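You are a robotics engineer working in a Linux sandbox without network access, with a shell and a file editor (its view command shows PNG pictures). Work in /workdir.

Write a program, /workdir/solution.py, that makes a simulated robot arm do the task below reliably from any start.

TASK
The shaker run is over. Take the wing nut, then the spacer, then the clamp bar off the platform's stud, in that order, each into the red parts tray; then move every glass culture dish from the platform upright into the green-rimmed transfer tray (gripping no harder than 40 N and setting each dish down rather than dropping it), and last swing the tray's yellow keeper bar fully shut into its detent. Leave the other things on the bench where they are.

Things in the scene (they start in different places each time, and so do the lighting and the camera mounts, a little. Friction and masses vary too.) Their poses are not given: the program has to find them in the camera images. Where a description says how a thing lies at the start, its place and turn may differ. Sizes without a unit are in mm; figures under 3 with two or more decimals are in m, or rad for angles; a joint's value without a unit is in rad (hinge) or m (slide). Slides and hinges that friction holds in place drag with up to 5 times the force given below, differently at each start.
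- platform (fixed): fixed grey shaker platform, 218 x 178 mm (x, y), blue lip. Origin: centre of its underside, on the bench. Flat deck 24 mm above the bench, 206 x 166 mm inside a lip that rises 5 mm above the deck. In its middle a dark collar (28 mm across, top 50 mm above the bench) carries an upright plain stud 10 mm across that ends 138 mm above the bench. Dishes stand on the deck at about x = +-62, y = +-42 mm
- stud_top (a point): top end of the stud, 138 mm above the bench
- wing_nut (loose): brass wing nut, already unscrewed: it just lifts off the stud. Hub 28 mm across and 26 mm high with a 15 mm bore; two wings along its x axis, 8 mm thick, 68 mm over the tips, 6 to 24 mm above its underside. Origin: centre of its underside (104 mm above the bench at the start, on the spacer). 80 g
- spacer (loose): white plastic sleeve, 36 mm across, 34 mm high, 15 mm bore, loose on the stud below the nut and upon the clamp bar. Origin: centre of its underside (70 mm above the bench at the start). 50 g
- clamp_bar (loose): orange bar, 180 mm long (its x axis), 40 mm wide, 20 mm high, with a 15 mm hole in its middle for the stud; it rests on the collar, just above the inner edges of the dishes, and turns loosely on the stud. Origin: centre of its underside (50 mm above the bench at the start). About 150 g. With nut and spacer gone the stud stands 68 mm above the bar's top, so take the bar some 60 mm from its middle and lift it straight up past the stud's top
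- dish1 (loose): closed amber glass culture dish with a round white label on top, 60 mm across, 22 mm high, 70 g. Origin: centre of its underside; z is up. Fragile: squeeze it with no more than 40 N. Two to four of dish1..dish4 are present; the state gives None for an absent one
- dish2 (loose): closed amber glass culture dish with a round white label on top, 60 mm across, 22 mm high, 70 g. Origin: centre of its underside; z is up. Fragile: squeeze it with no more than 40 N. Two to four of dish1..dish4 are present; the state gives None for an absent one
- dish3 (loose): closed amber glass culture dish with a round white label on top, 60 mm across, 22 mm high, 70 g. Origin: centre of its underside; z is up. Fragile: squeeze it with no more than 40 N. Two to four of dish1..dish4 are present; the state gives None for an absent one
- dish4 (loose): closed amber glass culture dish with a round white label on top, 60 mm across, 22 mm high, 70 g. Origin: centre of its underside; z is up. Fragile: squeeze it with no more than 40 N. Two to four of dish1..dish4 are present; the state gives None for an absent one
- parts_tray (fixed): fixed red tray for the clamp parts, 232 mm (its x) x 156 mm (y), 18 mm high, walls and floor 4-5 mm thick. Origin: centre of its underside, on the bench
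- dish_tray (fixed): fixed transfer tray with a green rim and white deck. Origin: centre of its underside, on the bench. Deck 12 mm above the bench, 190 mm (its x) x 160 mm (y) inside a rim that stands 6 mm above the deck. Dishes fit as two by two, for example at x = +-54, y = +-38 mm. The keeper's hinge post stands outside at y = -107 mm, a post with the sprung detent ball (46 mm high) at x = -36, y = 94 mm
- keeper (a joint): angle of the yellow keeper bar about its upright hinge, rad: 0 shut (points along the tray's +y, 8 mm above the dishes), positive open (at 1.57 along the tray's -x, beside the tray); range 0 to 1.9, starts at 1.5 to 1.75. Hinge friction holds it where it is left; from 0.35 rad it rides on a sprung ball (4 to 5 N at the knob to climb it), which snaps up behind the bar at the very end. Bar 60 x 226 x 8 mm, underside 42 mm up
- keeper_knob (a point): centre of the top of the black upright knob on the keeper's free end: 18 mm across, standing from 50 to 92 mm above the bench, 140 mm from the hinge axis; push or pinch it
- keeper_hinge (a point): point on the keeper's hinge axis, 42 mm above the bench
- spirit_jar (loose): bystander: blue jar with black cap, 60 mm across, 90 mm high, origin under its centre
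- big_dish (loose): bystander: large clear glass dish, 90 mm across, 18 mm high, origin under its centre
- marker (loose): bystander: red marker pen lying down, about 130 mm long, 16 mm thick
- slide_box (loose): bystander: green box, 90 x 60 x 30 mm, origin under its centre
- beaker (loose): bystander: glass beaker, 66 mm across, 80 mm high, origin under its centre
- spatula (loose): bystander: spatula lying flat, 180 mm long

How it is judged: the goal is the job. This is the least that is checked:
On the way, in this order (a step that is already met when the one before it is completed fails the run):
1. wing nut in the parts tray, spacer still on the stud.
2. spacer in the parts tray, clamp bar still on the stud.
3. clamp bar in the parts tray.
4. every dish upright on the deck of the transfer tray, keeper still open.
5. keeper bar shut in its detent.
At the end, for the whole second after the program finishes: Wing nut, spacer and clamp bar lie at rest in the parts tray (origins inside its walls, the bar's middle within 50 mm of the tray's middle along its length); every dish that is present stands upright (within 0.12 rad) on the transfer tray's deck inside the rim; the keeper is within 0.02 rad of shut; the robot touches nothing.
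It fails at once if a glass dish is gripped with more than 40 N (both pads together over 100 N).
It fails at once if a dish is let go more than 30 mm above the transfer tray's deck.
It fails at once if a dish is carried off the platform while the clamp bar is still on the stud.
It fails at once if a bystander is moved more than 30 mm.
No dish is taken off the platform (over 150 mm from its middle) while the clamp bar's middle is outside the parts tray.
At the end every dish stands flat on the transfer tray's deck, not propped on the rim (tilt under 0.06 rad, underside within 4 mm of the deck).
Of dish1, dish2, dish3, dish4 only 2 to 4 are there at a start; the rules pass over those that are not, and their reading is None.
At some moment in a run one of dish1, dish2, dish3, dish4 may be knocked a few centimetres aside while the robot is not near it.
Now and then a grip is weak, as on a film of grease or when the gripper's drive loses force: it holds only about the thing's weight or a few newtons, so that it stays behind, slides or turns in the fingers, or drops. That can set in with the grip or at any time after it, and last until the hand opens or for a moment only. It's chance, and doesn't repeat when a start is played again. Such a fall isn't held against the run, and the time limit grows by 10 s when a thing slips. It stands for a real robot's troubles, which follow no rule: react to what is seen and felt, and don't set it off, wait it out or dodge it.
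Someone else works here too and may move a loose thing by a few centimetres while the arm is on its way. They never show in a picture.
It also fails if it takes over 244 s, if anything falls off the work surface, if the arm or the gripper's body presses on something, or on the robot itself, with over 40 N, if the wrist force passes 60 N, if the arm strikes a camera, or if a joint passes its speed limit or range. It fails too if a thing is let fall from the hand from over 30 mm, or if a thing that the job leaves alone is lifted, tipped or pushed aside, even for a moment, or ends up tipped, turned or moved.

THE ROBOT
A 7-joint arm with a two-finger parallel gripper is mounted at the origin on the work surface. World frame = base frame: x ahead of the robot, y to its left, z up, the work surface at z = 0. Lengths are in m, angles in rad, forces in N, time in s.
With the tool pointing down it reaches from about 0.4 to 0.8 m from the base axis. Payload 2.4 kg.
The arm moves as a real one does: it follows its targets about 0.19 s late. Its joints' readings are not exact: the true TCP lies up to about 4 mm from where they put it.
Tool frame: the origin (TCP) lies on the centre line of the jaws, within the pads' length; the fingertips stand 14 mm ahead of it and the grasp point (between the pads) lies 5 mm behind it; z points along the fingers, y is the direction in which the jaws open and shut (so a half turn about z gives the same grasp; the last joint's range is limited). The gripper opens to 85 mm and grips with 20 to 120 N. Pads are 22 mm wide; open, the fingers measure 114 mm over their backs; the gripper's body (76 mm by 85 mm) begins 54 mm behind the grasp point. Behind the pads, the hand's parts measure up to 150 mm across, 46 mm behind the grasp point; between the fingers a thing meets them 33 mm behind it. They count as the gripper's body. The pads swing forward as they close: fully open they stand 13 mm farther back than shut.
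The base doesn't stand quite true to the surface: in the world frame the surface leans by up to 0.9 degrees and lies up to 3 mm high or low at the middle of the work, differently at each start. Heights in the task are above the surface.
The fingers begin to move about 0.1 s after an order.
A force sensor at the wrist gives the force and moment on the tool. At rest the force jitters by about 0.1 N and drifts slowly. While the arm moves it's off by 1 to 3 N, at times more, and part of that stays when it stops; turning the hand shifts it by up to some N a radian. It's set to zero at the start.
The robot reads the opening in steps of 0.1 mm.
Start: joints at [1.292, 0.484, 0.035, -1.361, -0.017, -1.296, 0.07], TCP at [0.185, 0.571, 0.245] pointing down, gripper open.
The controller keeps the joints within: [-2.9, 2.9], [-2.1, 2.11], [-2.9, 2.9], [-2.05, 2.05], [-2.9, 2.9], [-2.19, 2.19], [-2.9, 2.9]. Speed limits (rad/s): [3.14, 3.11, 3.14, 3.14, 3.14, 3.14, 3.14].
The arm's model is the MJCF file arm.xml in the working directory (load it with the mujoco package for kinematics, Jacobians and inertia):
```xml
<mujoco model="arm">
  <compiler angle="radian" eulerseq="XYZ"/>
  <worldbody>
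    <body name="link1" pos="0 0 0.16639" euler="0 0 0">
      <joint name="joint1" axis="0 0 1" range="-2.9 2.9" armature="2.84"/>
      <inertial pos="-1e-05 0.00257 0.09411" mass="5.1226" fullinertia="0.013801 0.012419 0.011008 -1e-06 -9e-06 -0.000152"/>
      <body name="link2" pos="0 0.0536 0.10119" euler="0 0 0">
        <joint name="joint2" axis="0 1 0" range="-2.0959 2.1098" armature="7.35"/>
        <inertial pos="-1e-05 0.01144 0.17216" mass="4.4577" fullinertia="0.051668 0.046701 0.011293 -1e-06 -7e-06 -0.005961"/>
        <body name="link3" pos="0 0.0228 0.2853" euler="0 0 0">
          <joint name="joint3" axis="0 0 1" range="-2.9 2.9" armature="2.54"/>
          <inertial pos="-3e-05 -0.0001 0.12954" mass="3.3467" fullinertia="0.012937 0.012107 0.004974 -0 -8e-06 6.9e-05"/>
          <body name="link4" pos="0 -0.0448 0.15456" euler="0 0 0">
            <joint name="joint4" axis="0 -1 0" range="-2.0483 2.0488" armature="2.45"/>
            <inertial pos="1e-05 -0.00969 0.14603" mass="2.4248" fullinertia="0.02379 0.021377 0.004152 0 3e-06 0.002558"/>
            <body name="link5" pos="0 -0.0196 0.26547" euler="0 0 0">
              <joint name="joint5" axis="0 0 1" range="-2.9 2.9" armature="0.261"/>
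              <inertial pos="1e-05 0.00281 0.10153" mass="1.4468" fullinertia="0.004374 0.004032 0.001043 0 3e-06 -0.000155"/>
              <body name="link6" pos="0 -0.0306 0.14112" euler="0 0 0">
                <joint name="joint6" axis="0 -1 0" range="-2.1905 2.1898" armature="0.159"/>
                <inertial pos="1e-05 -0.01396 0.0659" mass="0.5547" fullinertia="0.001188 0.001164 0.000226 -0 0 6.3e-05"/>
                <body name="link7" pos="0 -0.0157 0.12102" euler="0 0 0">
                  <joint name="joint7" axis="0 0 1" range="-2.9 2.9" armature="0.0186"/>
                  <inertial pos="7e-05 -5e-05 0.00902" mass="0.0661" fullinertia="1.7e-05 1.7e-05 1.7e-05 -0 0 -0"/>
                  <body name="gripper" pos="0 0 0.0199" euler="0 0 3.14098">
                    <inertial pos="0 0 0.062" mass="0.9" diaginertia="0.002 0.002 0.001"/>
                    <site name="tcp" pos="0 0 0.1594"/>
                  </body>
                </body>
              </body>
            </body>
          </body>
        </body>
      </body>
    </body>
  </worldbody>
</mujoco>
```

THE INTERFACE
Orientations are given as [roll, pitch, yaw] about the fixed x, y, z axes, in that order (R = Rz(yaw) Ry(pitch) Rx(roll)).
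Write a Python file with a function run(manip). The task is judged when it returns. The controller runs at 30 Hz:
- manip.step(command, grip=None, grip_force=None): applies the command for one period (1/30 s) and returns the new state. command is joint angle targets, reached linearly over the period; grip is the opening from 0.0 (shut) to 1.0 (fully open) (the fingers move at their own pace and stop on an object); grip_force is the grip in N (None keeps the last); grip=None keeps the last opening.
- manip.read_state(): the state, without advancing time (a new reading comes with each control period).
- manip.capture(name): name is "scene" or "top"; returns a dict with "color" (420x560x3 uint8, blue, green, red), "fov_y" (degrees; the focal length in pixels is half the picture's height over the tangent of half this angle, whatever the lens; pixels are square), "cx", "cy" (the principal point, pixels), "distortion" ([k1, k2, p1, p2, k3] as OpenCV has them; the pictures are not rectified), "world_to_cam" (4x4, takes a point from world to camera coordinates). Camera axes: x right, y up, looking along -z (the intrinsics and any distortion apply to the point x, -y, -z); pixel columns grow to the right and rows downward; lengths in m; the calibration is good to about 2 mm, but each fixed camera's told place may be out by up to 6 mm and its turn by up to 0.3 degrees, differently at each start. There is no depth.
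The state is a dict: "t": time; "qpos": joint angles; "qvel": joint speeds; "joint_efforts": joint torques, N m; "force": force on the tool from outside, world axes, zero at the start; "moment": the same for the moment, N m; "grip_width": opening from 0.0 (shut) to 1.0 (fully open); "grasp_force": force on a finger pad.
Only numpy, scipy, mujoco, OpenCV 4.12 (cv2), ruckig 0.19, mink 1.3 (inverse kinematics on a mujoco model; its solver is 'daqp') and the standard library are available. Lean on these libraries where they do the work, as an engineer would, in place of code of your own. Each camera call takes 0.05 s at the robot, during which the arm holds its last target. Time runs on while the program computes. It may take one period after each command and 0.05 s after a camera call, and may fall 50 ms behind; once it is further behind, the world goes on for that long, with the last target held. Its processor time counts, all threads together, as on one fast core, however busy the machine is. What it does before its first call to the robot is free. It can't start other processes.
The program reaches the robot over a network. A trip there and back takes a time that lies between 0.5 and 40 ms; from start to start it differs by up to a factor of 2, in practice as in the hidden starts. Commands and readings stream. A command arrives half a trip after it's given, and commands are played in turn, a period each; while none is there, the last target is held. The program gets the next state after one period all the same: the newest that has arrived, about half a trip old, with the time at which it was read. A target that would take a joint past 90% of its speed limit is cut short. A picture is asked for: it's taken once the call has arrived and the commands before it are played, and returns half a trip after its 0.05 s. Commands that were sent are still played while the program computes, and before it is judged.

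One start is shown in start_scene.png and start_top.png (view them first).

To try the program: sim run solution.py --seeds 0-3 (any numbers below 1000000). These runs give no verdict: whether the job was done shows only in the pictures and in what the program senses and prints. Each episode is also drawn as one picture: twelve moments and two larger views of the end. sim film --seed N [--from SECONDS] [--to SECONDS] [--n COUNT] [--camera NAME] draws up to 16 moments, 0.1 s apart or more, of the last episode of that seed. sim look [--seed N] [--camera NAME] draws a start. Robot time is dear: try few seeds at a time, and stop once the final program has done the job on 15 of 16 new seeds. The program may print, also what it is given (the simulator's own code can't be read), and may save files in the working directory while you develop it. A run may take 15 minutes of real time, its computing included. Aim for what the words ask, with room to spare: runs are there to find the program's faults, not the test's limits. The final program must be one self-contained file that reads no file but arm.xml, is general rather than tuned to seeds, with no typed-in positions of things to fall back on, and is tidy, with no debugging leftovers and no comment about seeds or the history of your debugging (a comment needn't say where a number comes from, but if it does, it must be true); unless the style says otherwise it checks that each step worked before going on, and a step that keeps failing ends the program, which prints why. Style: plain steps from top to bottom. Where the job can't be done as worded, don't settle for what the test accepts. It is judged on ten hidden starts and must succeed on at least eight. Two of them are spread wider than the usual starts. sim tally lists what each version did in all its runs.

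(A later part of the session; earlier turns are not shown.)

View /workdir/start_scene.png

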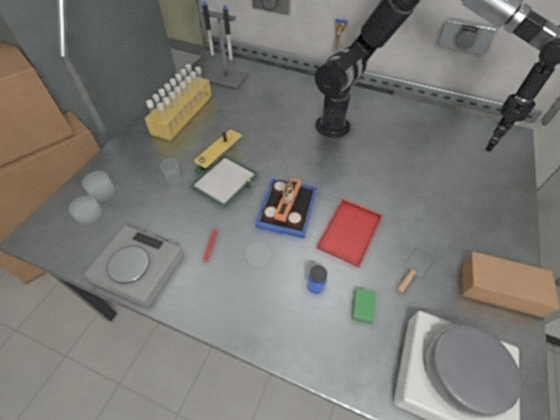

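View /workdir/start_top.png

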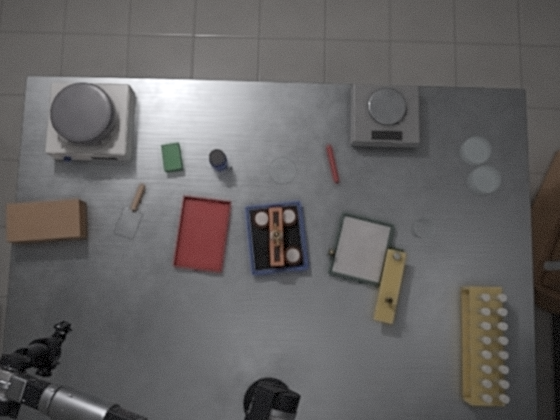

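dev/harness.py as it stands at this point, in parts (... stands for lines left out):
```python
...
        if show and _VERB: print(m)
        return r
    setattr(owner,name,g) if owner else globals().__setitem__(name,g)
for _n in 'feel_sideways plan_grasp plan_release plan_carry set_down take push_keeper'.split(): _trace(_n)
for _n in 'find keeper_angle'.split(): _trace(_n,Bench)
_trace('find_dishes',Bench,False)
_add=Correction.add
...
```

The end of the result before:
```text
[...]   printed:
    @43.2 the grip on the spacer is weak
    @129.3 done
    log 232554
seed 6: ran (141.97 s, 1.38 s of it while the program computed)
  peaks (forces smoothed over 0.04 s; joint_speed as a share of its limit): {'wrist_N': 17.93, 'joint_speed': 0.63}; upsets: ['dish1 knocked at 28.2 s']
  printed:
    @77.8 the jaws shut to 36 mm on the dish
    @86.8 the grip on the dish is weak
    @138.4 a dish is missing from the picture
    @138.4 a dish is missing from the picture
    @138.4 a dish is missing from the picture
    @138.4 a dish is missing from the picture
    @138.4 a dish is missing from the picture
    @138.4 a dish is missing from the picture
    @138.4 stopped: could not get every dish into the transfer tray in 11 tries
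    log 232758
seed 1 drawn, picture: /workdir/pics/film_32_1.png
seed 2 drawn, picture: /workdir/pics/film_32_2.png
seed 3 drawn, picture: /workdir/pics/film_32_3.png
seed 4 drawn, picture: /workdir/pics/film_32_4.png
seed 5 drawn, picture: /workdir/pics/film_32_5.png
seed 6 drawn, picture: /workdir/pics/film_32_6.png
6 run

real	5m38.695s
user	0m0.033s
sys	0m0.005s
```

```bash
cd /workdir; cat > dev/dd.py <<'E'
from replay import *
import solution,glob
T=[]
for n in sys.argv[1:]:
  for t,b in looks(n):
    top=b.top
    for d in b.find_dishes():
        pr=lambda im,r:np.median(top.sample(im,to_world(d.pose,circle(r,d.top)[0])))
        if d.z==PARTS_FLOOR or (n==sys.argv[1] and t>100) or (70<t<90): print(n,t,d.z,np.array([pr(top.light,r) for r in (0,.005,.01,.015,.0195,.0225,.026,.03,.035)]).round(),round(pr(top.red,.027),2),round(pr(top.red,.01),2))
  T.append(pic(b,res=.0017,y=(.45,-.45)))
cv2.imwrite('/workdir/pics/z.png',np.vstack([np.hstack(T[i:i+3]) for i in range(0,len(T),3)]))
E
python dev/dd.py 231104 230925 230800 230850 232554 232758; python dev/pl.py 230800 41.5 43.2 2;python dev/pl.py 232758 85.5 87 2
```

View /workdir/pics/z.png

```text
231104 70.6167 0.024 [171. 171. 173. 177. 146.  99.  54.  39.  36.] 0.17 0.02
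231104 70.6167 0.024 [175. 175. 179. 183. 148.  99.  55.  41.  35.] 0.17 0.02
231104 70.6167 0.024 [159. 159. 161. 166. 136.  91.  53.  40.  32.] 0.19 0.03
231104 70.6167 0.024 [172. 173. 177. 181. 148.  97.  52.  38.  37.] 0.17 0.02
231104 87.275 0.024 [170. 171. 174. 177. 145. 100.  55.  40.  37.] 0.17 0.02
231104 87.275 0.024 [175. 176. 179. 183. 150.  99.  54.  40.  36.] 0.17 0.02
231104 87.275 0.024 [174. 174. 178. 180. 148.  97.  52.  39.  38.] 0.17 0.03
231104 87.275 0.0045 [ 61. 111. 169. 170. 127.  90.  77.  80.  88.] 0.66 0.04
231104 87.275 0.012 [149. 150. 153. 155. 124.  81.  69. 112. 145.] 0.08 0.03
231104 102.975 0.024 [175. 176. 180. 183. 150.  98.  55.  40.  37.] 0.17 0.02
231104 102.975 0.012 [144. 145. 147. 148. 118.  79.  70. 114. 146.] 0.09 0.03
231104 102.975 0.024 [175. 175. 179. 182. 148.  98.  53.  39.  37.] 0.17 0.03
231104 102.975 0.012 [151. 151. 154. 155. 124.  82.  68. 112. 146.] 0.08 0.03
231104 119.5917 0.024 [176. 176. 180. 184. 151. 100.  55.  41.  36.] 0.17 0.02
231104 119.5917 0.012 [146. 145. 148. 147. 118.  79.  69. 114. 147.] 0.09 0.03
231104 119.5917 0.012 [139. 142. 145. 145. 113.  75.  65. 104. 141.] 0.09 0.03
231104 119.5917 0.012 [152. 151. 153. 156. 124.  82.  69. 113. 147.] 0.08 0.03
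231104 135.925 0.012 [137. 137. 139. 139. 109.  75.  66. 106. 139.] 0.1 0.03
231104 135.925 0.012 [145. 147. 148. 149. 118.  80.  70. 115. 147.] 0.09 0.03
231104 135.925 0.012 [141. 142. 146. 144. 113.  75.  65. 105. 141.] 0.09 0.03
231104 135.925 0.012 [151. 151. 154. 156. 125.  82.  69. 113. 147.] 0.08 0.03
231104 135.925 0.012 [137. 137. 139. 139. 110.  74.  66. 105. 139.] 0.1 0.03
231104 135.925 0.012 [145. 145. 148. 148. 118.  79.  70. 115. 147.] 0.09 0.03
231104 135.925 0.012 [141. 141. 145. 144. 113.  74.  66. 106. 140.] 0.09 0.03
231104 135.925 0.012 [151. 152. 154. 156. 125.  82.  68. 113. 147.] 0.08 0.03
231104 135.925 0.012 [138. 137. 139. 139. 108.  75.  66. 106. 139.] 0.1 0.03
231104 135.925 0.012 [146. 146. 149. 150. 119.  80.  69. 115. 147.] 0.09 0.03
231104 135.925 0.0045 [ 61. 111. 170. 172. 128.  90.  76.  80.  89.] 0.66 0.04
231104 135.925 0.012 [140. 141. 144. 143. 112.  75.  65. 106. 141.] 0.09 0.03
231104 135.925 0.012 [151. 152. 154. 156. 125.  83.  69. 113. 147.] 0.08 0.03
231104 147.3333 0.012 [136. 136. 138. 139. 109.  74.  66. 105. 139.] 0.1 0.03
231104 147.3333 0.012 [145. 146. 148. 149. 119.  80.  69. 113. 146.] 0.09 0.03
231104 147.3333 0.012 [141. 141. 144. 143. 112.  74.  64. 106. 141.] 0.09 0.03
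231104 147.3333 0.012 [152. 152. 154. 156. 125.  82.  68. 114. 146.] 0.08 0.03
231104 147.3333 0.012 [137. 137. 140. 140. 110.  75.  66. 105. 139.] 0.1 0.03
231104 147.3333 0.012 [146. 145. 148. 150. 119.  79.  69. 115. 146.] 0.09 0.03
231104 147.3333 0.012 [141. 142. 144. 144. 113.  75.  65. 105. 140.] 0.09 0.03
231104 147.3333 0.012 [151. 151. 154. 157. 125.  82.  68. 113. 147.] 0.08 0.03
231104 147.3333 0.012 [136. 138. 140. 140. 110.  75.  66. 106. 139.] 0.1 0.03
231104 147.3333 0.012 [146. 146. 148. 150. 119.  80.  69. 113. 146.] 0.09 0.03
231104 147.3333 0.012 [139. 141. 145. 143. 113.  75.  65. 105. 141.] 0.09 0.03
231104 147.3333 0.012 [152. 152. 154. 156. 124.  82.  69. 114. 147.] 0.08 0.03
231104 147.3333 0.012 [135. 138. 140. 139. 110.  75.  66. 105. 139.] 0.1 0.03
231104 147.3333 0.012 [147. 146. 149. 149. 119.  80.  69. 113. 147.] 0.09 0.03
231104 147.3333 0.012 [141. 142. 145. 144. 113.  76.  66. 105. 141.] 0.09 0.03
231104 147.3333 0.012 [150. 151. 154. 156. 125.  82.  69. 114. 146.] 0.08 0.03
231104 147.3333 0.012 [138. 137. 140. 139. 109.  77.  66. 107. 139.] 0.1 0.03
231104 147.3333 0.012 [145. 146. 149. 150. 119.  80.  70. 113. 147.] 0.09 0.03
231104 147.3333 0.012 [143. 142. 140. 138. 130. 121. 102. 101. 119.] 0.05 0.02
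231104 147.3333 0.012 [142. 141. 145. 144. 113.  75.  65. 108. 141.] 0.09 0.03
231104 147.3333 0.012 [152. 151. 154. 156. 124.  82.  69. 114. 146.] 0.08 0.03
230925 86.4583 0.024 [156. 158. 160. 163. 132.  85.  47.  35.  33.] 0.15 0.0
230925 86.4583 0.024 [165. 167. 169. 172. 141.  91.  49.  42.  50.] 0.13 0.0
230925 86.4583 0.012 [142. 142. 145. 146. 112.  70.  55. 101. 144.] 0.07 0.01
230800 76.5417 0.024 [153. 154. 157. 161. 132.  88.  45.  31.  32.] 0.12 -0.01
230800 76.5417 0.024 [161. 162. 165. 167. 132.  88.  46.  37.  37.] 0.11 -0.01
230850 84.3917 0.024 [174. 174. 177. 178. 149. 103.  61.  48.  41.] 0.15 -0.01
230850 84.3917 0.024 [173. 174. 177. 178. 147.  98.  56.  45.  40.] 0.15 -0.01
230850 84.3917 0.012 [186. 186. 189. 190. 155. 108.  91. 141. 178.] 0.06 -0.01
232554 78.0167 0.024 [143. 144. 147. 149. 119.  74.  35.  26.  28.] 0.14 0.01
232554 78.0167 0.024 [144. 144. 148. 150. 118.  74.  37.  31.  29.] 0.14 0.01
232758 70.3417 0.024 [158. 160. 163. 167. 137.  96.  62.  51.  46.] 0.13 -0.01
232758 70.3417 0.024 [163. 165. 167. 169. 139.  95.  62.  55.  46.] 0.13 -0.01
232758 70.3417 0.024 [162. 162. 164. 167. 136.  94.  61.  53.  48.] 0.12 -0.01
232758 70.3417 0.0045 [ 50.  91. 148. 154. 113.  81.  71.  73.  74.] 0.5 0.03
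232758 80.8833 0.024 [158. 160. 163. 167. 137.  96.  64.  51.  46.] 0.13 -0.01
232758 80.8833 0.024 [164. 165. 167. 169. 138.  95.  62.  55.  46.] 0.13 -0.01
232758 80.8833 0.024 [162. 162. 164. 167. 137.  95.  62.  52.  47.] 0.12 -0.01
232758 89.45 0.024 [159. 160. 163. 167. 138.  97.  64.  51.  45.] 0.13 -0.01
232758 89.45 0.024 [164. 165. 167. 169. 139.  96.  62.  55.  48.] 0.13 -0.01
232758 89.45 0.024 [162. 162. 163. 166. 136.  94.  61.  53.  48.] 0.11 -0.01
41.50 [588.5 -78.  102.9] [ 0.  -0.  -1.3] [ 0.1 -0.2 -0.1] [-0.3 -1.  -0.3] g56.0 w56.0 f0.0
41.57 [588.4 -78.  102.2] [ 0.1 -0.  -0.6] [ 0.2 -0.2  0.1] [-0.4 -0.7 -0.1] g56.0 w56.0 f0.0
41.63 [588.5 -78.  101.8] [ 0.1 -0.  -0.2] [ 0.  -0.2 -0. ] [-0.8  0.   0.1] g54.6 w56.0 f0.0
41.70 [588.5 -78.  101.7] [ 0.  -0.  -0.1] [-0.1 -0.5 -0. ] [-0.5 -0.9 -0.6] g52.0 w56.0 f0.0
41.77 [588.6 -78.  101.7] [-0.  -0.  -0.1] [ 0.2 -0.4  0.1] [-0.3 -0.5 -0.8] g49.3 w54.9 f0.0
41.83 [588.6 -78.  101.7] [-0.1 -0.  -0.1] [-0.1 -0.5  0.1] [-0.2 -0.8 -0.2] g46.6 w52.2 f0.0
41.90 [588.6 -78.  101.7] [-0.1 -0.  -0.1] [ 0.1 -0.5  0.1] [ 0.1 -1.1 -0.4] g44.0 w49.5 f0.0
41.97 [588.6 -78.  101.7] [-0.1 -0.  -0.1] [ 0.2 -0.3  0.1] [-0.9 -0.9 -0.8] g41.3 w46.9 f0.0
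42.03 [588.6 -78.  101.7] [-0.  -0.  -0.1] [ 0.1 -0.   0.1] [-0.4 -0.7  0.1] g38.6 w44.2 f0.0
42.10 [588.6 -78.  101.7] [-0.  -0.  -0.1] [ 0.1 -0.4  0.3] [-0.5 -1.1 -0.1] g36.0 w41.5 f0.0
42.17 [588.6 -78.  101.7] [-0.  -0.  -0.1] [ 0.2 -0.2  0.1] [-0.8 -1.2  0.5] g33.3 w38.9 f0.0
42.23 [588.6 -78.  101.7] [-0.1 -0.  -0.1] [-0.1 -0.   1.6] [1.4 1.7 0.4] g30.6 w36.3 f2.7
42.30 [588.7 -78.  101.9] [-0.2 -0.  -0.3] [-1.4  0.2 12.2] [12.1 28.2  2.4] g0.0 w34.4 f38.9
42.37 [588.7 -78.  101.9] [-0.2 -0.  -0.3] [-1.5  0.2 14.2] [11.7 29.3  1.7] g0.0 w34.2 f38.4
42.43 [588.6 -78.  101.6] [-0.1 -0.  -0. ] [ 0.2 -0.2  1. ] [1.6 1.3 0.1] g0.0 w33.3 f43.0
42.50 [588.6 -78.  101.6] [-0.  -0.   0.1] [-0.1 -0.3  0.1] [ 1.5 -1.  -0.1] g0.0 w34.0 f15.2
42.57 [588.6 -78.  101.5] [-0.  -0.   0.1] [ 0.1 -0.3  0.4] [ 0.5 -1.1 -0.2] g0.0 w34.2 f8.3
42.63 [588.6 -78.  101.5] [-0.  -0.   0.1] [ 0.1 -0.3  0.5] [ 0.6 -1.6 -0.5] g0.0 w34.2 f7.9
42.70 [588.5 -78.  101.5] [-0.  -0.   0.1] [ 0.2 -0.3  0.5] [ 1.4 -0.9 -0. ] g0.0 w34.2 f7.9
42.77 [588.5 -78.  101.5] [-0.  -0.   0.1] [ 0.2 -0.3  0.3] [-0.3 -1.3  0.3] g56.0 w34.2 f7.9
42.83 [588.6 -78.  101.5] [-0.  -0.   0.1] [ 0.  -0.4  0.4] [ 0.3 -0.8 -0.3] g56.0 w34.2 f7.9
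42.90 [588.5 -78.  101.5] [-0.  -0.   0.1] [ 0.1 -0.2  0.1] [-0.6 -0.3 -0.6] g56.0 w36.5 f0.0
42.97 [588.5 -78.  101.5] [-0.  -0.   0.1] [ 0.  -0.3  0.3] [-0.2 -0.4 -0.9] g56.0 w46.1 f0.0
43.03 [588.5 -78.  101.5] [-0.  -0.   0.1] [-0.  -0.3  0.2] [-0.7 -0.6  0.1] g56.0 w55.2 f0.0
43.10 [588.5 -78.  101.5] [-0.  -0.   0.5] [ 0.1 -0.3 -0.1] [-0.6 -0.9 -0.9] g56.0 w56.0 f0.0
43.17 [588.5 -78.  101.5] [-0.  -0.   3.3] [ 0.2 -0.2  0.2] [-0.1 -0.9 -0.1] g56.0 w56.0 f0.0
85.52 [462.3 228.4  45.5] [-0.1  0.3 -0.1] [0.6 0.  0.1] [-0.7 -1.4  1.2] g74.7 w79.4 f0.0
85.58 [462.3 228.5  45.5] [-0.   0.2 -0.1] [ 0.6 -0.2 -0.1] [-0.6 -3.   1.5] g72.0 w76.9 f0.0
85.65 [462.2 228.5  45.5] [ 0.   0.2 -0. ] [ 0.6 -0.1 -0.1] [-1.3 -1.6  1.5] g69.4 w74.2 f0.0
85.72 [462.2 228.6  45.5] [ 0.1  0.1 -0. ] [ 0.3 -0.   0.1] [-0.9 -1.9  1.4] g66.7 w71.5 f0.0
85.78 [462.2 228.6  45.4] [0.1 0.1 0. ] [ 0.4 -0.1  0.1] [-1.4 -1.6  1.2] g64.0 w68.8 f0.0
85.85 [462.1 228.6  45.4] [0.1 0.1 0. ] [ 0.5 -0.2  0. ] [-1.  -2.2  2.4] g61.4 w66.2 f0.0
85.92 [462.1 228.6  45.4] [0.1 0.1 0.1] [ 0.6 -0.  -0. ] [-0.8 -1.6  1.5] g58.7 w63.5 f0.0
85.98 [462.1 228.6  45.4] [0.1 0.1 0.1] [ 0.6 -0.   0.4] [ 1.9 -0.1  1.8] g56.0 w61.0 f0.1
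86.05 [462.2 228.6  45.6] [ 0.   0.1 -0.1] [-2.4  0.9 16.3] [23.5 48.2  1.9] g53.4 w58.8 f25.2
86.12 [462.3 228.6  45.6] [-0.   0.1 -0.2] [-0.5  0.8 10.9] [26.7 23.2  1.5] g0.0 w58.8 f25.6
86.18 [462.3 228.6  45.6] [-0.   0.1 -0.2] [-0.2  0.9 10.5] [23.5 18.   0.5] g0.0 w58.8 f25.6
86.25 [462.2 228.5  45.5] [ 0.   0.2 -0. ] [ 0.5 -0.3  0.7] [-1.5 -0.9  2. ] g0.0 w58.6 f28.8
86.32 [462.2 228.5  45.5] [ 0.   0.2 -0. ] [0.4 0.2 0. ] [1.1 0.2 1.2] g0.0 w59.5 f5.8
86.38 [462.2 228.5  45.5] [ 0.   0.2 -0. ] [ 0.4 -0.   0.3] [ 1.3 -0.5  1.6] g0.0 w59.5 f3.6
86.45 [462.2 228.5  45.5] [ 0.   0.2 -0. ] [ 0.4 -0.   0.1] [1.9 0.2 1.5] g0.0 w59.5 f3.6
86.52 [462.2 228.5  45.5] [ 0.   0.2 -0. ] [ 0.4  0.1 -0. ] [1.6 0.1 1.1] g0.0 w59.5 f3.6
86.58 [462.2 228.5  45.5] [ 0.   0.2 -0. ] [ 0.4 -0.1  0.2] [ 2.  -0.1  1.2] g80.0 w59.5 f3.5
86.65 [462.2 228.5  45.5] [ 0.   0.2 -0. ] [0.4 0.2 0.2] [ 0.6 -0.6  1.6] g80.0 w59.7 f1.0
86.72 [462.2 228.5  45.5] [ 0.   0.2 -0. ] [ 0.4 -0.   0.1] [-0.8 -1.4  1.6] g80.0 w68.7 f0.0
86.78 [462.2 228.5  45.5] [ 0.   0.2 -0. ] [ 0.3 -0.   0.3] [-0.9 -1.3  1.1] g80.0 w77.7 f0.0
86.85 [462.2 228.5  45.5] [0.  0.2 0. ] [ 0.5 -0.1  0.3] [-1.  -1.   0.8] g80.0 w80.0 f0.0
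86.92 [462.2 228.5  45.5] [0.  0.2 1.3] [ 0.3 -0.2  0.2] [-0.6 -1.5  1.8] g80.0 w80.0 f0.0
86.98 [462.2 228.5  45.5] [0.  0.2 6.1] [0.2 0.  0.3] [-1.  -1.   0.9] g80.0 w80.0 f0.0
```

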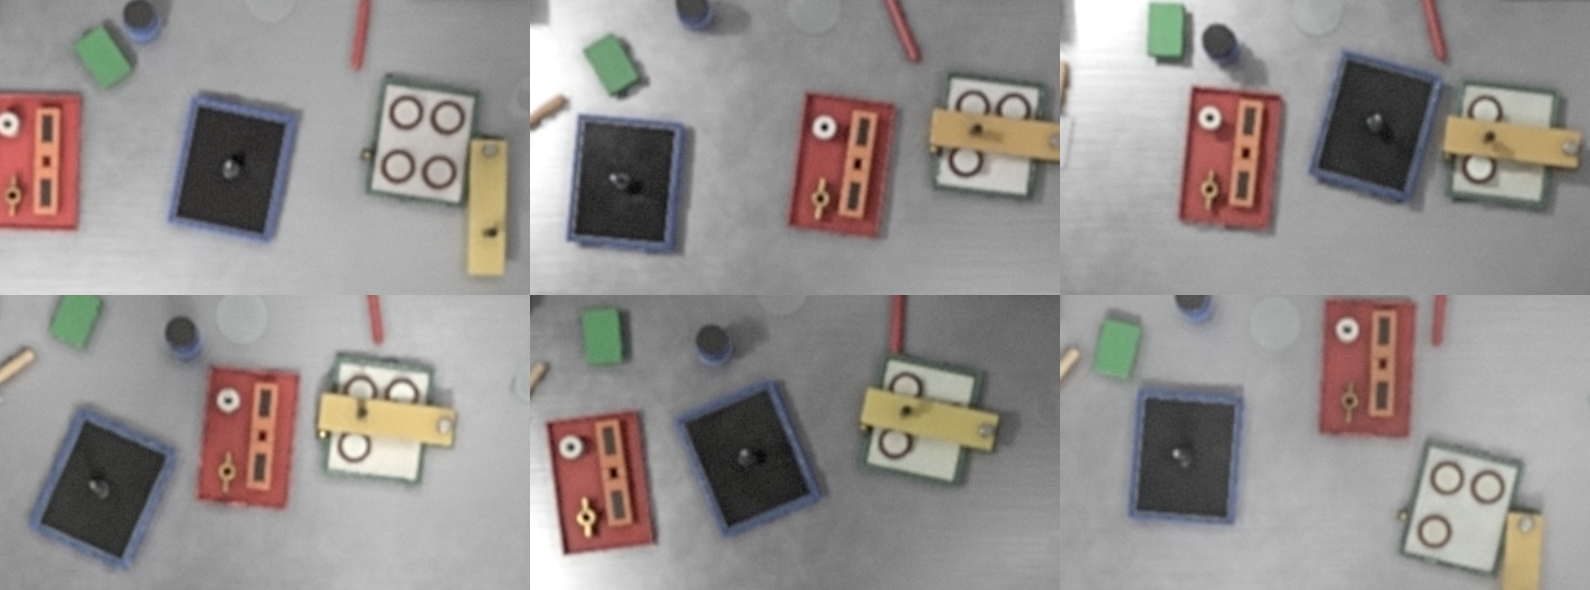

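```bash
cd /workdir; cp solution.py dev/v1_solution.py; python - <<'E'
s=open('solution.py').read()
def between(a,b,new):
    global s
    i=s.index(a); j=s.index(b,i) if b else len(s); s=s[:i]+new+s[j:]
def rep(a,b):
    global s
    assert a in s,a
    s=s.replace(a,b)
rep('''0.026, 0.020, 40, 0.104)''','''0.026, 0.019, 40, 0.104)''')
rep('''0.034, 0.034, 40, 0.070)''','''0.034, 0.020, 40, 0.070)''')
rep('''TIP = 0.014                      # shut fingertips ahead of the TCP
''','''TIP, PALM = 0.014, 0.038         # shut fingertips ahead of the TCP, palm behind it
''')
rep('''        return self.z + self.kind.height

''','''        return self.z + self.kind.height

    def points(self):
        """Points on its top."""
        kind = self.kind
        points = [circle(r * kind.width / 2, self.top)[0] for r in (0.3, 0.65, 1)]
        if kind.length > kind.width:
            points.append(slab(kind.length, kind.width if kind is BAR else 0.008, self.top))
        return to_world(self.pose, np.vstack(points))


@dataclass
class Load:
    """How a thing sits in the hand."""
    kind: Kind
    offset: float        # its middle, along the hand's x
    drop: float          # its underside, below the TCP

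''')
rep('''        self.manip = manip
        self.look()
''','''        self.manip = manip
        self.parts = {}                  # where each clamp part was last seen
        self.look()
''')
rep('''    def settle(self, xy,''','''    def parallax(self, xy,''')
s=s.replace('self.settle(','self.parallax(')
between('''        dishes = []
        for xy in GRID[candidates]''','''    def hue_at_stud''','''        if SPACER in self.parts and not self.parts[SPACER].on_stud:
            candidates &= distance(GRID, self.parts[SPACER].xy) > 0.025
        dishes = []
        for xy in GRID[candidates]:
            dish = self.lying(DISH, np.append(xy, 0), 0.035)
            dish.pose = top.fit(dish.pose, (top.light, circle(0.0215, dish.top), 80))
            rings = to_world(dish.pose, [circle(r, dish.top)[0] for r in (0.002, 0.014, 0.026)])
            middle, paper, glass = top.sample(top.light, rings)
            _, paper_red, glass_red = np.median(top.sample(top.red, rings), 1)
            no_bore = middle.mean() > 0.7 * np.median(paper)
            ringed = np.quantile(glass / (paper + 1), 0.6) < 0.7
            if no_bore and ringed and abs(paper_red) < 0.12 and glass_red > 0.025:
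                dishes.append(dish)
        return dishes

''')
between('''    def hue_at_stud''','''    def wing_angle''','''    def hue_at_stud(self, z):
        """Redness and yellowness of whatever is uppermost on the stud."""
        top = self.top
        ring = to_world(self.platform, circle(0.011, z)[0])
        return np.median(top.sample(top.red, ring)), np.median(top.sample(top.yellow, ring))

''')
between('''    def find_nut(''','''    def find_bar''','''    def may_be_on_stud(self, kind):
        return kind not in self.parts or self.parts[kind].on_stud

    def find_nut(self):
        top = self.top
        red, yellow = self.hue_at_stud(0.130)
        if self.may_be_on_stud(NUT) and yellow > max(0.08, 0.6 * red):
            return Thing(NUT, np.append(self.platform[:2], self.wing_angle()), NUT.on_stud, True)
        brass = top.plan(np.clip(top.yellow - 0.25 * np.abs(top.red), 0, 0.3), 0.03)
        allowed = ndimage.uniform_filter(self.change(0.03), 11) > 12
        allowed &= distance(GRID, self.platform) > 0.025
        if BAR in self.parts:
            allowed &= ~inside(self.parts[BAR].pose, GRID, 0.095, 0.025)
        pose, score = search(brass, 0.060, 0.016, allowed=allowed, step=7.5)
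        return self.lying(NUT, pose, 0.03) if score > 0.03 else None

    def find_spacer(self):
        top = self.top
        if self.may_be_on_stud(SPACER) and self.hue_at_stud(0.104)[0] < 0.15:
            return Thing(SPACER, self.platform.copy(), SPACER.on_stud, True)
        white = top.plan(top.colour.min(-1) * (top.yellow < 0.1), 0.035)
        score = ndimage.gaussian_filter(white * np.clip(self.change(0.035) / 15 - 0.5, 0, 1), 3.5)
        score[distance(GRID, self.platform) < 0.025] = 0
        for dish in self.find_dishes():
            if not inside(self.parts_tray, dish.xy, 0.116, 0.078):
                score[distance(GRID, dish.xy) < 0.034] = 0
        cell = np.unravel_index(score.argmax(), score.shape)
        return self.lying(SPACER, np.append(GRID[cell], 0), 0.035) if score[cell] > 35 else None

''')
between('''    def lying(''','''    def any_moved''','''    def lying(self, kind, pose, z_assumed):
        """A thing on the fixed surface, from its pose in the plan at an assumed height."""
        z = self.floor(pose[:2])
        xy = self.parallax(pose[:2], z_assumed, z + kind.height)
        return Thing(kind, np.append(xy, pose[2]), z)

    def find_part(self, kind):
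        part = {NUT: self.find_nut, SPACER: self.find_spacer, BAR: self.find_bar}[kind]()
        if part:
            self.parts[kind] = part
        return part

''')
between('''        for thing in things:
            kind = thing.kind
            points = [circle''','''# ---------------------------------------------------------------- room''','''        return np.vstack(clouds + [thing.points() for thing in things])


''')
rep("[(0.020, 0, 0.045, -0.038),","[(0.020, 0, 0.045, -PALM),")
between('''def clearance(''','''def reachable''','''def clearance(points, pose, boxes, load=None):
    """Least room between points and the hand, with its load, at a pose."""
    points = points[distance(points, pose) < (0.19 if load and load.kind is BAR else 0.13)]
    if not len(points):
        return np.inf
    points = points - pose[:3]
    x, y, z = (points @ attitude(pose)).T
    half_x, near, far, front = boxes.T[..., None]
    room = gap((np.abs(x) - half_x, np.maximum(near - np.abs(y), np.abs(y) - far)), z - front)
    if load:
        kind = load.kind
        x, y = (points[:, :2] @ turn(pose[3]) - (load.offset, 0)).T
        sideways = ((np.abs(x) - kind.length / 2, np.abs(y) - kind.width / 2)
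                    if kind.length > kind.width else (np.hypot(x, y) - kind.width / 2,))
        room = min(room, gap(sideways, -load.drop - points[:, 2]))
    return room


''')
between('''def plan_grasp''','''# ---------------------------------------------------------------- the arm''','''def plan_grasp(thing, points):
    """Hand pose, opening and resulting load for taking a thing: upright and deep if there's room."""
    kind = thing.kind
    yaws = [thing.pose[2]] if kind.length > kind.width else np.radians(np.arange(0, 180, 7.5))
    yaws = sorted((easy_yaw(thing.xy, yaw) for yaw in yaws), key=abs)
    offsets, drops = [0], kind.grip_height + np.array([0, 0.004, 0.008])
    if kind is BAR:
        offsets = [0.057, -0.057] if thing.on_stud else [0, 0.02, -0.02, 0.04, -0.04, 0.06, -0.06]
    elif thing.on_stud:
        # The stud runs between the fingers and must stop short of the palm.
        drops = [max(kind.grip_height, STUD_TOP + 0.004 - PALM - thing.z)]
        points = points[distance(points, thing.xy) > 2 * STUD_RADIUS]
    options = []
    for drop, tilt, slack, yaw, offset in product(
            drops, (0, 0.2, -0.2, 0.35, -0.35), (0.020, 0.012), yaws, offsets):
        pose = np.array([*(thing.xy - turn(yaw) @ (offset, 0)), thing.z + drop, yaw, tilt])
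        options.append((pose, kind.width + slack, Load(kind, offset, drop)))

    def room(option):
        pose, opening, _ = option
        if not reachable(pose):
            return -np.inf
        return clearance(points, pose, hand_boxes(opening, kind.width))

    grasp, best_room = roomiest(options, room, 0.007)
    if best_room < -0.004:
        raise Setback(f"there is no room to take the {kind.name}")
    return grasp


def plan_release(spots, yaws, z, tilt, load, points):
    """Hand pose that sets the load down on the first of the spots that has room; and that room."""
    options = []
    for spot, yaw in product(spots, yaws):
        xy = spot - turn(yaw) @ (load.offset, 0)
        options.append(np.array([*xy, z + load.drop, easy_yaw(xy, yaw, 2 * np.pi), tilt]))
    boxes = hand_boxes(load.kind.width + 0.012, load.kind.width)

    def room(pose):
        usable = reachable(pose) and abs(pose[3] - np.arctan2(pose[1], pose[0])) < 2.5
        return clearance(points, pose, boxes, load) if usable else -np.inf

    goal, best_room = roomiest(options, room, 0.007)
    if goal is None:
        raise GiveUp(f"no place for the {load.kind.name} is within reach")
    return goal, best_room


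def plan_carry(start, goal, load, points):
    """The lowest level route with room to spare, so that a thing that slips cannot fall far."""
    share = np.linspace(0, 1, 31)[:, None]
    along = goal[:2] - start[:2]
    sideways = np.append(turn(np.pi / 2) @ along / (np.linalg.norm(along) + 0.01), (0, 0, 0))
    boxes = hand_boxes(load.kind.width)

    def level_route(z, bow):
        route = start + share * (goal - start) + bow * np.sin(np.pi * share) * sideways
        route[:, 2] = z
        return route

    heights = np.arange(max(start[2], 0.055 + load.drop), TRAVEL_HEIGHT, 0.02)
    for z, bow in product(heights, (0, 0.04, -0.04, 0.08, -0.08)):
        route = level_route(z, bow)
        if (all((bow == 0 or reachable(pose)) and clearance(points, pose, boxes, load) > 0.012
                for pose in route[2:]) and clearance(points, route[1], boxes, load) > 0.003):
            return route
    return level_route(max(start[2], TRAVEL_HEIGHT), 0)


''')
rep("from dataclasses import dataclass\n","from dataclasses import dataclass\nfrom itertools import count, product\n")
between('''    def lower_until_touch''','''    def set_opening''','''    def pushed(self, free_force, limit):
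        """A test for `until`: the force has changed by more than a limit."""
        return lambda: np.linalg.norm(self.force - free_force) > limit

    def lower_until_touch(self, z, speed, free_force, limit=3.5):
        """Go down to z at most. Returns True if the hand, or what it holds, met something."""
        touched = self.move_to_height(z, speed, lambda: self.force[2] - free_force[2] > limit)
        if touched:
            self.yield_to_contact()
        return touched

''')
rep('''    def go_and_look(self, bench):
        if self.pose[2] < TRAVEL_HEIGHT - 0.005:
            self.move_to_height(TRAVEL_HEIGHT)
        if np.abs(self.pose - LOOK_POSE).max() > 0.02:
            self.move(LOOK_POSE - self.correction(LOOK_POSE))
            self.wait(0.25)
        bench.look()
''','''    def stand_back(self):
        """Go to where the cameras can see the whole bench."""
        if self.pose[2] < TRAVEL_HEIGHT - 0.005:
            self.move_to_height(TRAVEL_HEIGHT)
        self.move(LOOK_POSE - self.correction(LOOK_POSE))
        self.wait(0.3)
''')
rep("0.127, 1.5 * CAREFUL, arm.wait(0.4)) is not None:","0.127, 1.3 * CAREFUL, arm.wait(0.4)):")
rep('''    z = arm.lower_until_touch(STUD_TOP + TIP - 0.014, TOUCH, arm.wait(0.2))
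    if z is None:
        raise Setback("the fingertips did not find the stud's top")
''','''    if not arm.lower_until_touch(STUD_TOP + TIP - 0.014, TOUCH, arm.wait(0.2)):
        raise Setback("the fingertips did not find the stud's top")
    z = arm.pose[2]
''')
rep('''def feel_stud(arm, bench, wings):''','''def feel_stud(arm, bench):''')
rep("easy_yaw(xy, wings)","easy_yaw(xy, bench.wing_angle())")
rep('''        arm.move([*xy, z - 0.006, heading, 0], 2 * CAREFUL)
''','''        if arm.lower_until_touch(z - 0.006, CAREFUL, arm.wait(0.2), limit=6):
            raise Setback("the fingers landed on the nut beside the stud")
''')
between('''# ---------------------------------------------------------------- moving one thing''',None,'''# ---------------------------------------------------------------- moving one thing

def feel_height(arm, bench, thing, points):
    """A thing that fell may rest on others: find its height with the shut fingertips."""
    floor, assumed_top = thing.z, thing.top
    beneath = points[cdist(points[:, :2], thing.points()[:, :2]).min(1) < 0.004, 2]
    if thing.kind is DISH:
        beneath = points[distance(points, thing.xy) < 0.024, 2]
    elif floor == PLATFORM_DECK:
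        beneath = np.append(beneath, PLATFORM_DECK + DISH.height)    # it may hide a dish
    if beneath.max(initial=0) < floor + 0.007:
        return
    thing.z = min(beneath.max(), 0.070)
    pose = plan_grasp(thing, points)[0]
    arm.opening = 0
    arm.move([*pose[:2], TRAVEL_HEIGHT, *pose[3:]])
    arm.move_to_height(thing.top + TIP + 0.035, 0.15)
    arm.lower_until_touch(assumed_top + TIP - 0.003, CAREFUL, arm.wait(0.35))
    thing.z = max(floor, arm.pose[2] - TIP - thing.kind.height - 0.002)
    thing.pose[:2] = bench.parallax(thing.xy, assumed_top, thing.top)
    arm.move_to_height(TRAVEL_HEIGHT)


def grip(arm, kind, opening):
    """Close on a thing, and again if the grip feels weak. Returns the width held."""
    for _ in range(3):
        arm.grip_force = kind.force
        arm.close_until(0.04, lambda: arm.state["grasp_force"] > 3)
        arm.opening = 0
        arm.wait(0.4)
        held, firm = arm.width, arm.state["grasp_force"] > kind.force / 2
        if not (0.050 if kind is DISH else 0.015) < held < kind.width + 0.008:
            arm.set_opening(opening)
            raise Setback(f"the jaws shut to {held * 1000:.0f} mm on the {kind.name}")
        if firm:
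            return held
        print(f"the grip on the {kind.name} is weak")
        arm.set_opening(opening)
    raise Setback(f"no firm grip on the {kind.name}")


def take(arm, bench, thing, others):
    """Grip a thing and lift it clear."""
    kind = thing.kind
    points = bench.obstacles(others)
    if not thing.on_stud:
        feel_height(arm, bench, thing, points)
    pose, opening, load = plan_grasp(thing, points)
    arm.opening = opening
    arm.move([*pose[:2], TRAVEL_HEIGHT, *pose[3:]])
    arm.wait(0.2)
    if not thing.on_stud and bench.any_moved(
            [t for t in [thing, *others] if distance(t.xy, pose) < 0.11]):
        raise Setback(f"something moved while the hand went for the {kind.name}")

    arm.move_to_height(thing.top + tip_reach(opening) + 0.007, 0.2)
    free_force = arm.wait(0.35)
    if arm.lower_until_touch(pose[2], CAREFUL, free_force):
        if arm.pose[2] > pose[2] + 0.003:
            raise Setback(f"the fingers landed on something by the {kind.name}")
        arm.move_to_height(arm.pose[2] + 0.003)
        load.drop = arm.pose[2] - thing.z
    held = grip(arm, kind, opening)

    def trouble():
        return (arm.width < held - 0.008 or arm.state["grasp_force"] < kind.force / 3
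                or free_force[2] - arm.force[2] > 12)

    clear = STUD_TOP + 0.012 if thing.on_stud else thing.z + 0.035
    if arm.move_to_height(clear + load.drop, 0.07, trouble):
        arm.yield_to_contact()
        if arm.width > held / 2:
            arm.lower_until_touch(thing.z + load.drop, CAREFUL, free_force, limit=12)
        arm.set_opening(opening)
        raise Setback(f"the {kind.name} slipped or caught on the way up")
    return load


def carry(arm, goal, load, points):
    """Bring the load above a release pose; if it bumps into something, go over the top."""
    route = plan_carry(arm.pose, goal, load, points)
    arm.move(route[0], CARRY)
    if arm.move(route, CARRY, arm.pushed(arm.force, 15)):
        arm.yield_to_contact()
        arm.move_to_height(TRAVEL_HEIGHT + 0.03, 0.1)
        arm.move([*goal[:2], TRAVEL_HEIGHT + 0.03, *goal[3:]], CARRY)


def lay_flat(arm, goal, load, free_force):
    """The load has turned or slid in the fingers and touches early: ease it down on its low end."""
    height = arm.pose[2] - goal[2] + 0.010
    arm_length = max(np.hypot(load.kind.length / 2 + abs(load.offset), 0.010), height)
    angles = np.linspace(np.arcsin(height / arm_length), np.arcsin(0.005 / arm_length), 20)
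    towards_end = np.sign(load.offset) * turn(goal[3]) @ (1, 0)
    arc = np.tile(goal, (len(angles), 1))
    arc[:, :2] += arm_length * (1 - np.cos(angles))[:, None] * towards_end
    arc[:, 2] += arm_length * np.sin(angles) - 0.010
    if distance(arc[0], arm.pose) > 0.005:
        arm.move_to_height(arc[0, 2] + 0.018, 0.1)
        arm.move(arc[0] + (0, 0, 0.018, 0, 0), 0.1)
    arm.grip_force = 20
    arm.move(arc, CAREFUL, arm.pushed(free_force, 15))
    arm.yield_to_contact()


def set_down(arm, goal, load):
    """Lower the load until it rests. Returns how far above the goal that is."""
    def check_held():
        if arm.width < 0.004:
            raise Setback(f"the {load.kind.name} slipped out of the hand")

    # Had the load turned in the fingers, its end could hang this far down.
    hanging = max(0.027, load.kind.length / 2 + abs(load.offset))
    arm.move_to_height(min(arm.pose[2], goal[2] + hanging), 0.15)
    free_force = arm.wait(0.35)
    check_held()
    touched = (arm.lower_until_touch(goal[2] + 0.027, 1.4 * CAREFUL, free_force)
               or arm.lower_until_touch(goal[2] + 0.008, CAREFUL, free_force)
               or arm.lower_until_touch(goal[2] - 0.016, TOUCH, free_force))
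    check_held()
    if not touched:
        raise GiveUp(f"nothing was felt under the {load.kind.name}")
    if abs(arm.pose[2] - goal[2]) < 0.007:
        arm.correction.add(goal, 2, arm.target[2] - goal[2], 0.002)
    for _ in range(2):
        if arm.pose[2] - goal[2] > 0.007:
            print(f"the {load.kind.name} touched early")
            lay_flat(arm, goal, load, free_force)
    return arm.pose[2] - goal[2]


def let_go(arm):
    arm.set_opening(min(arm.width + 0.014, FULL_OPENING))
    arm.move_to_height(arm.pose[2] + 0.025, 0.1)


def look_again(arm, bench):
    arm.stand_back()
    bench.look()


# ---------------------------------------------------------------- the steps of the job

def calibrate(arm, bench):
    for _ in range(3):
        try:
            return feel_stud(arm, bench)
        except Setback as setback:
            print(setback)
            look_again(arm, bench)
    raise GiveUp("could not feel where the stud is")


def in_parts_tray(bench, part):
    limits = (0.040, 0.060) if part.kind is BAR else (0.105, 0.067)
    return inside(bench.parts_tray, part.xy, *limits)


def plan_part_release(bench, load, hand):
    """Nut and spacer go along one side of the parts tray, which leaves the other for the bar."""
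    tray, kind = bench.parts_tray, load.kind
    others = [part for part in bench.parts.values() if part.kind is not kind]
    if kind is BAR:
        spots = [(x, y) for y in (-0.026, 0.026, -0.032, 0.032, -0.016, 0.016, 0)
                 for x in (0, 0.008, -0.008)]
    else:
        side = -1 if others and to_local(tray, others[0].xy)[1] < 0 else 1
        spots = [(x, side * y) for y in (0.039, 0.030)
                 for x in (-0.06, 0.06, -0.005, 0.075, -0.075, 0.03, -0.03)]
    yaws = sorted(tray[2] + np.arange(0, 4, 1 if kind is SPACER else 2) * np.pi / 2,
                  key=lambda yaw: abs(wrap(yaw - hand[3], 2 * np.pi)))
    return plan_release(to_world(tray, spots), yaws, PARTS_FLOOR, hand[4], load,
                        bench.obstacles(others))


def well_stowed(bench, part):
    """Wholly between the tray's walls and, if the bar is still to come, out of its way."""
    if not inside(bench.parts_tray, part.points(), 0.114, 0.076).all():
        return False
    bar = Load(BAR, 0.057, BAR.grip_height)
    return BAR in bench.parts or plan_part_release(bench, bar, LOOK_POSE)[1] > 0


def stow_part(arm, bench, kind):
    """Move one clamp part into the parts tray, from wherever it is."""
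    tidying = 0
    for attempt in count():
        part = bench.find_part(kind)
        if part and in_parts_tray(bench, part):
            tidying += 1
            if well_stowed(bench, part) or tidying > 2:
                return
        if attempt == TRIES:
            raise GiveUp(f"could not get the {kind.name} into the parts tray")
        try:
            if not part:
                raise Setback(f"the {kind.name} is not in the picture")
            others = [p for p in bench.parts.values() if p is not part] + bench.find_dishes()
            if kind is not BAR and BAR not in bench.parts:
                others += filter(None, [bench.find_bar()])
            load = take(arm, bench, part, others)
            goal, _ = plan_part_release(bench, load, arm.pose)
            carry(arm, goal, load, bench.obstacles(others))
            set_down(arm, goal, load)
            let_go(arm)
        except Setback as setback:
            print(setback)
        look_again(arm, bench)


def on_tray_deck(bench, dish):
    return inside(bench.dish_tray, dish.xy, 0.0635, 0.0485)


def free_slots(bench, dishes):
    """Places on the transfer tray that these dishes leave free, the regular ones first."""
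    slots = np.vstack([DISH_SLOTS + np.sign(DISH_SLOTS) * outwards
                       for outwards in ((0, 0), (0, 0.005), (0.009, 0.005))])
    return [slot for slot in to_world(bench.dish_tray, slots)
            if all(distance(slot, dish.xy) > 0.064 for dish in dishes)]


def next_dish(bench, dishes):
    """The waiting dish nearest the tray or, if no place is free, the one that is most in the way."""
    slots = to_world(bench.dish_tray, DISH_SLOTS)
    waiting = [d for d in dishes if not on_tray_deck(bench, d)]
    if not waiting:
        raise Setback("a dish is missing from the picture")
    placed = [d for d in dishes if d not in waiting]
    for dish in (sorted(waiting, key=lambda d: distance(d.xy, bench.dish_tray))
                 + sorted(placed, key=lambda d: -distance(d.xy, slots).min())):
        if free_slots(bench, [d for d in dishes if d is not dish]):
            return dish
    raise Setback("no place is free on the transfer tray")


def put_dish(arm, bench, load, dishes):
    """Set the held dish down among the others. Returns its place, or None if that was taken."""
    tray = bench.dish_tray
    slots = free_slots(bench, dishes) or to_world(tray, DISH_SLOTS)
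    points = bench.obstacles([*dishes, *bench.parts.values()])
    # The jaws have most room along the tray's length.
    yaws = sorted(tray[2] + np.radians(np.arange(0, 360, 15)),
                  key=lambda yaw: (round(abs(np.cos(yaw - tray[2])), 2),
                                   abs(wrap(yaw - arm.pose[3], 2 * np.pi))))
    goal, _ = plan_release(slots, yaws, TRAY_DECK, arm.pose[4], load, points)
    carry(arm, goal, load, points)
    if bench.any_moved([d for d in dishes if distance(d.xy, goal) < 0.11]):
        return None
    return goal if set_down(arm, goal, load) < 0.016 else None


def move_dish(arm, bench, dishes):
    dish = next_dish(bench, dishes)
    dishes = [d for d in dishes if d is not dish]
    load = take(arm, bench, dish, [*dishes, *bench.parts.values()])
    for _ in range(3):
        goal = put_dish(arm, bench, load, dishes)
        if goal is not None:
            break
        print("the dish's place is no longer free")
        look_again(arm, bench)
        dishes = bench.find_dishes()
    else:
        raise GiveUp("found nowhere to set the dish down")
    let_go(arm)
    released_at = goal[:2] + arm.correction(goal)[:2]
    look_again(arm, bench)
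    # Where the picture shows the dish tells how hand and picture differ over this tray.
    for dish in bench.find_dishes():
        if distance(dish.xy, goal) < 0.008:
            for axis in (0, 1):
                arm.correction.add(goal, axis, released_at[axis] - dish.xy[axis], 0.0015)


def transfer_dishes(arm, bench):
    """Move dishes until all of them stand on the transfer tray's deck."""
    total = max(2, len(bench.find_dishes()))
    for attempt in count():
        dishes = bench.find_dishes()
        if len(dishes) >= total and all(on_tray_deck(bench, d) for d in dishes):
            return
        if attempt == total + TRIES:
            raise GiveUp("could not get every dish into the transfer tray")
        try:
            move_dish(arm, bench, dishes)
        except Setback as setback:
            print(setback)
            look_again(arm, bench)


def push_keeper(arm, bench):
    """Hold the knob loosely between the pads and swing it round until the bar meets its stop."""
    halfway = bench.keeper_pose(bench.dish_tray, bench.keeper / 2)
    flip = easy_yaw(halfway, halfway[2]) - halfway[2]
    lean = 0.15 * np.cos(flip)           # towards the hinge, which eases the reach near the base
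    height = 0.078

    def arc(first, last):
        bars = [bench.keeper_pose(bench.dish_tray, a) for a in np.linspace(first, last, 30)]
        return np.array([[*to_world(b, (KNOB_RADIUS, 0)), height, b[2] + flip, lean] for b in bars])

    above = arc(bench.keeper, 0)[0]
    above[2] = TRAVEL_HEIGHT
    arm.opening, arm.grip_force = 0.040, 60
    arm.move(above)
    arm.move_to_height(0.115, 0.2)
    if arm.lower_until_touch(height, 1.3 * CAREFUL, arm.wait(0.35)):
        raise Setback("the fingers landed on the keeper's knob")
    arm.set_opening(0.023)
    free_force = arm.wait(0.2)
    near = min(bench.keeper, 0.12)
    if not arm.move(arc(bench.keeper, near), 0.09, arm.pushed(free_force, 25)):
        arm.move(arc(near, -0.14), 0.022, arm.pushed(free_force, 17))
    arm.wait(0.2)
    arm.yield_to_contact()
    arm.set_opening(0.040)
    arm.move_to_height(0.12, 0.1)


def shut_keeper(arm, bench):
    for attempt in count():
        bench.keeper = bench.keeper_angle()
        if bench.keeper < 0.02:
            return
        if attempt == 3:
            raise GiveUp(f"the keeper still stands at {bench.keeper:.3f} rad")
        try:
            push_keeper(arm, bench)
        except Setback as setback:
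            print(setback)
        look_again(arm, bench)


def run(manip):
    try:
        arm = Arm(manip)
        arm.stand_back()
        bench = Bench(manip)
        calibrate(arm, bench)

        stow_part(arm, bench, NUT)
        stow_part(arm, bench, SPACER)
        stow_part(arm, bench, BAR)
        transfer_dishes(arm, bench)

        # A falling thing may have knocked a part out of its tray since.
        for kind in (BAR, NUT, SPACER):
            part = bench.find_part(kind)
            if part and not in_parts_tray(bench, part):
                stow_part(arm, bench, kind)

        shut_keeper(arm, bench)
        print("done")
    except GiveUp as reason:
        print(f"stopped: {reason}")
''')
rep("from scipy.spatial.transform","from scipy.spatial.distance import cdist\nfrom scipy.spatial.transform")
between("PARTS_ROW =","\n\nclass Setback","")
open('solution.py','w').write(s)
E
sed -i "s/'find keeper_angle'/'find_part keeper_angle any_moved'/; s/set_down take push_keeper/set_down take push_keeper feel_height lay_flat/" dev/harness.py
cat > dev/chk.py <<'E'
from replay import *
for n in sys.argv[1:]:
  out=[];last=None
  for t,b in looks(n):
    if t==last: continue
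    last=t
    k=b.keeper_angle()
    D=b.find_dishes();s='%.0f:D%d'%(t,len(D))
    if k<1: s+=' K%.3f'%k
    else:
      for kind in (NUT,SPACER,BAR):
        p=b.find_part(kind)
        s+='?' if p is None else 's' if p.on_stud else ('T' if well_stowed(b,p) else 't') if in_parts_tray(b,p) else 'x'
        if p is None or p.on_stud:
            b.parts.pop(kind,None);break
    out.append(s)
  print(n,*out)
E
python dev/chk.py 229223 231104 230925 230800 230850 232554 232758
```

```text
229223 2:D3s 36:D3Ts 53:D3TTs 70:D3TTT 87:D3TTT 103:D3TTT 120:D3TTT 139:D3 K0.005
231104 2:D4s 37:D3Ts 54:D3TTs 71:D4TTT 87:D4TTT 103:D4TTT 120:D4TTT 136:D4TTT 147:D4TTT
230925 2:D3s 38:D3Ts 54:D3TTs 70:D3TTT 86:D3TTT 104:D3TTT 121:D3TTT 140:D3 K0.002
230800 2:D2s 37:D1Ts 45:D1Ts 61:D1TTs 77:D2TTT 93:D2TTT 109:D2TTT 128:D2 K-0.005
230850 2:D3s 36:D3Ts 52:D3TTs 68:D3TTT 84:D3TTT 101:D3TTT 119:D3TTT 137:D2 K-0.008
232554 2:D2s 38:D2Ts 45:D2Ts 61:D1TTs 78:D2TTT 94:D2TTT 110:D2TTT 129:D2 K-0.003
232758 2:D3s 37:D3Ts 53:D3TTs 70:D3TTT 81:D3TTT 89:D3TTT 105:D3TTT 121:D3TTT 138:D3TTT
```

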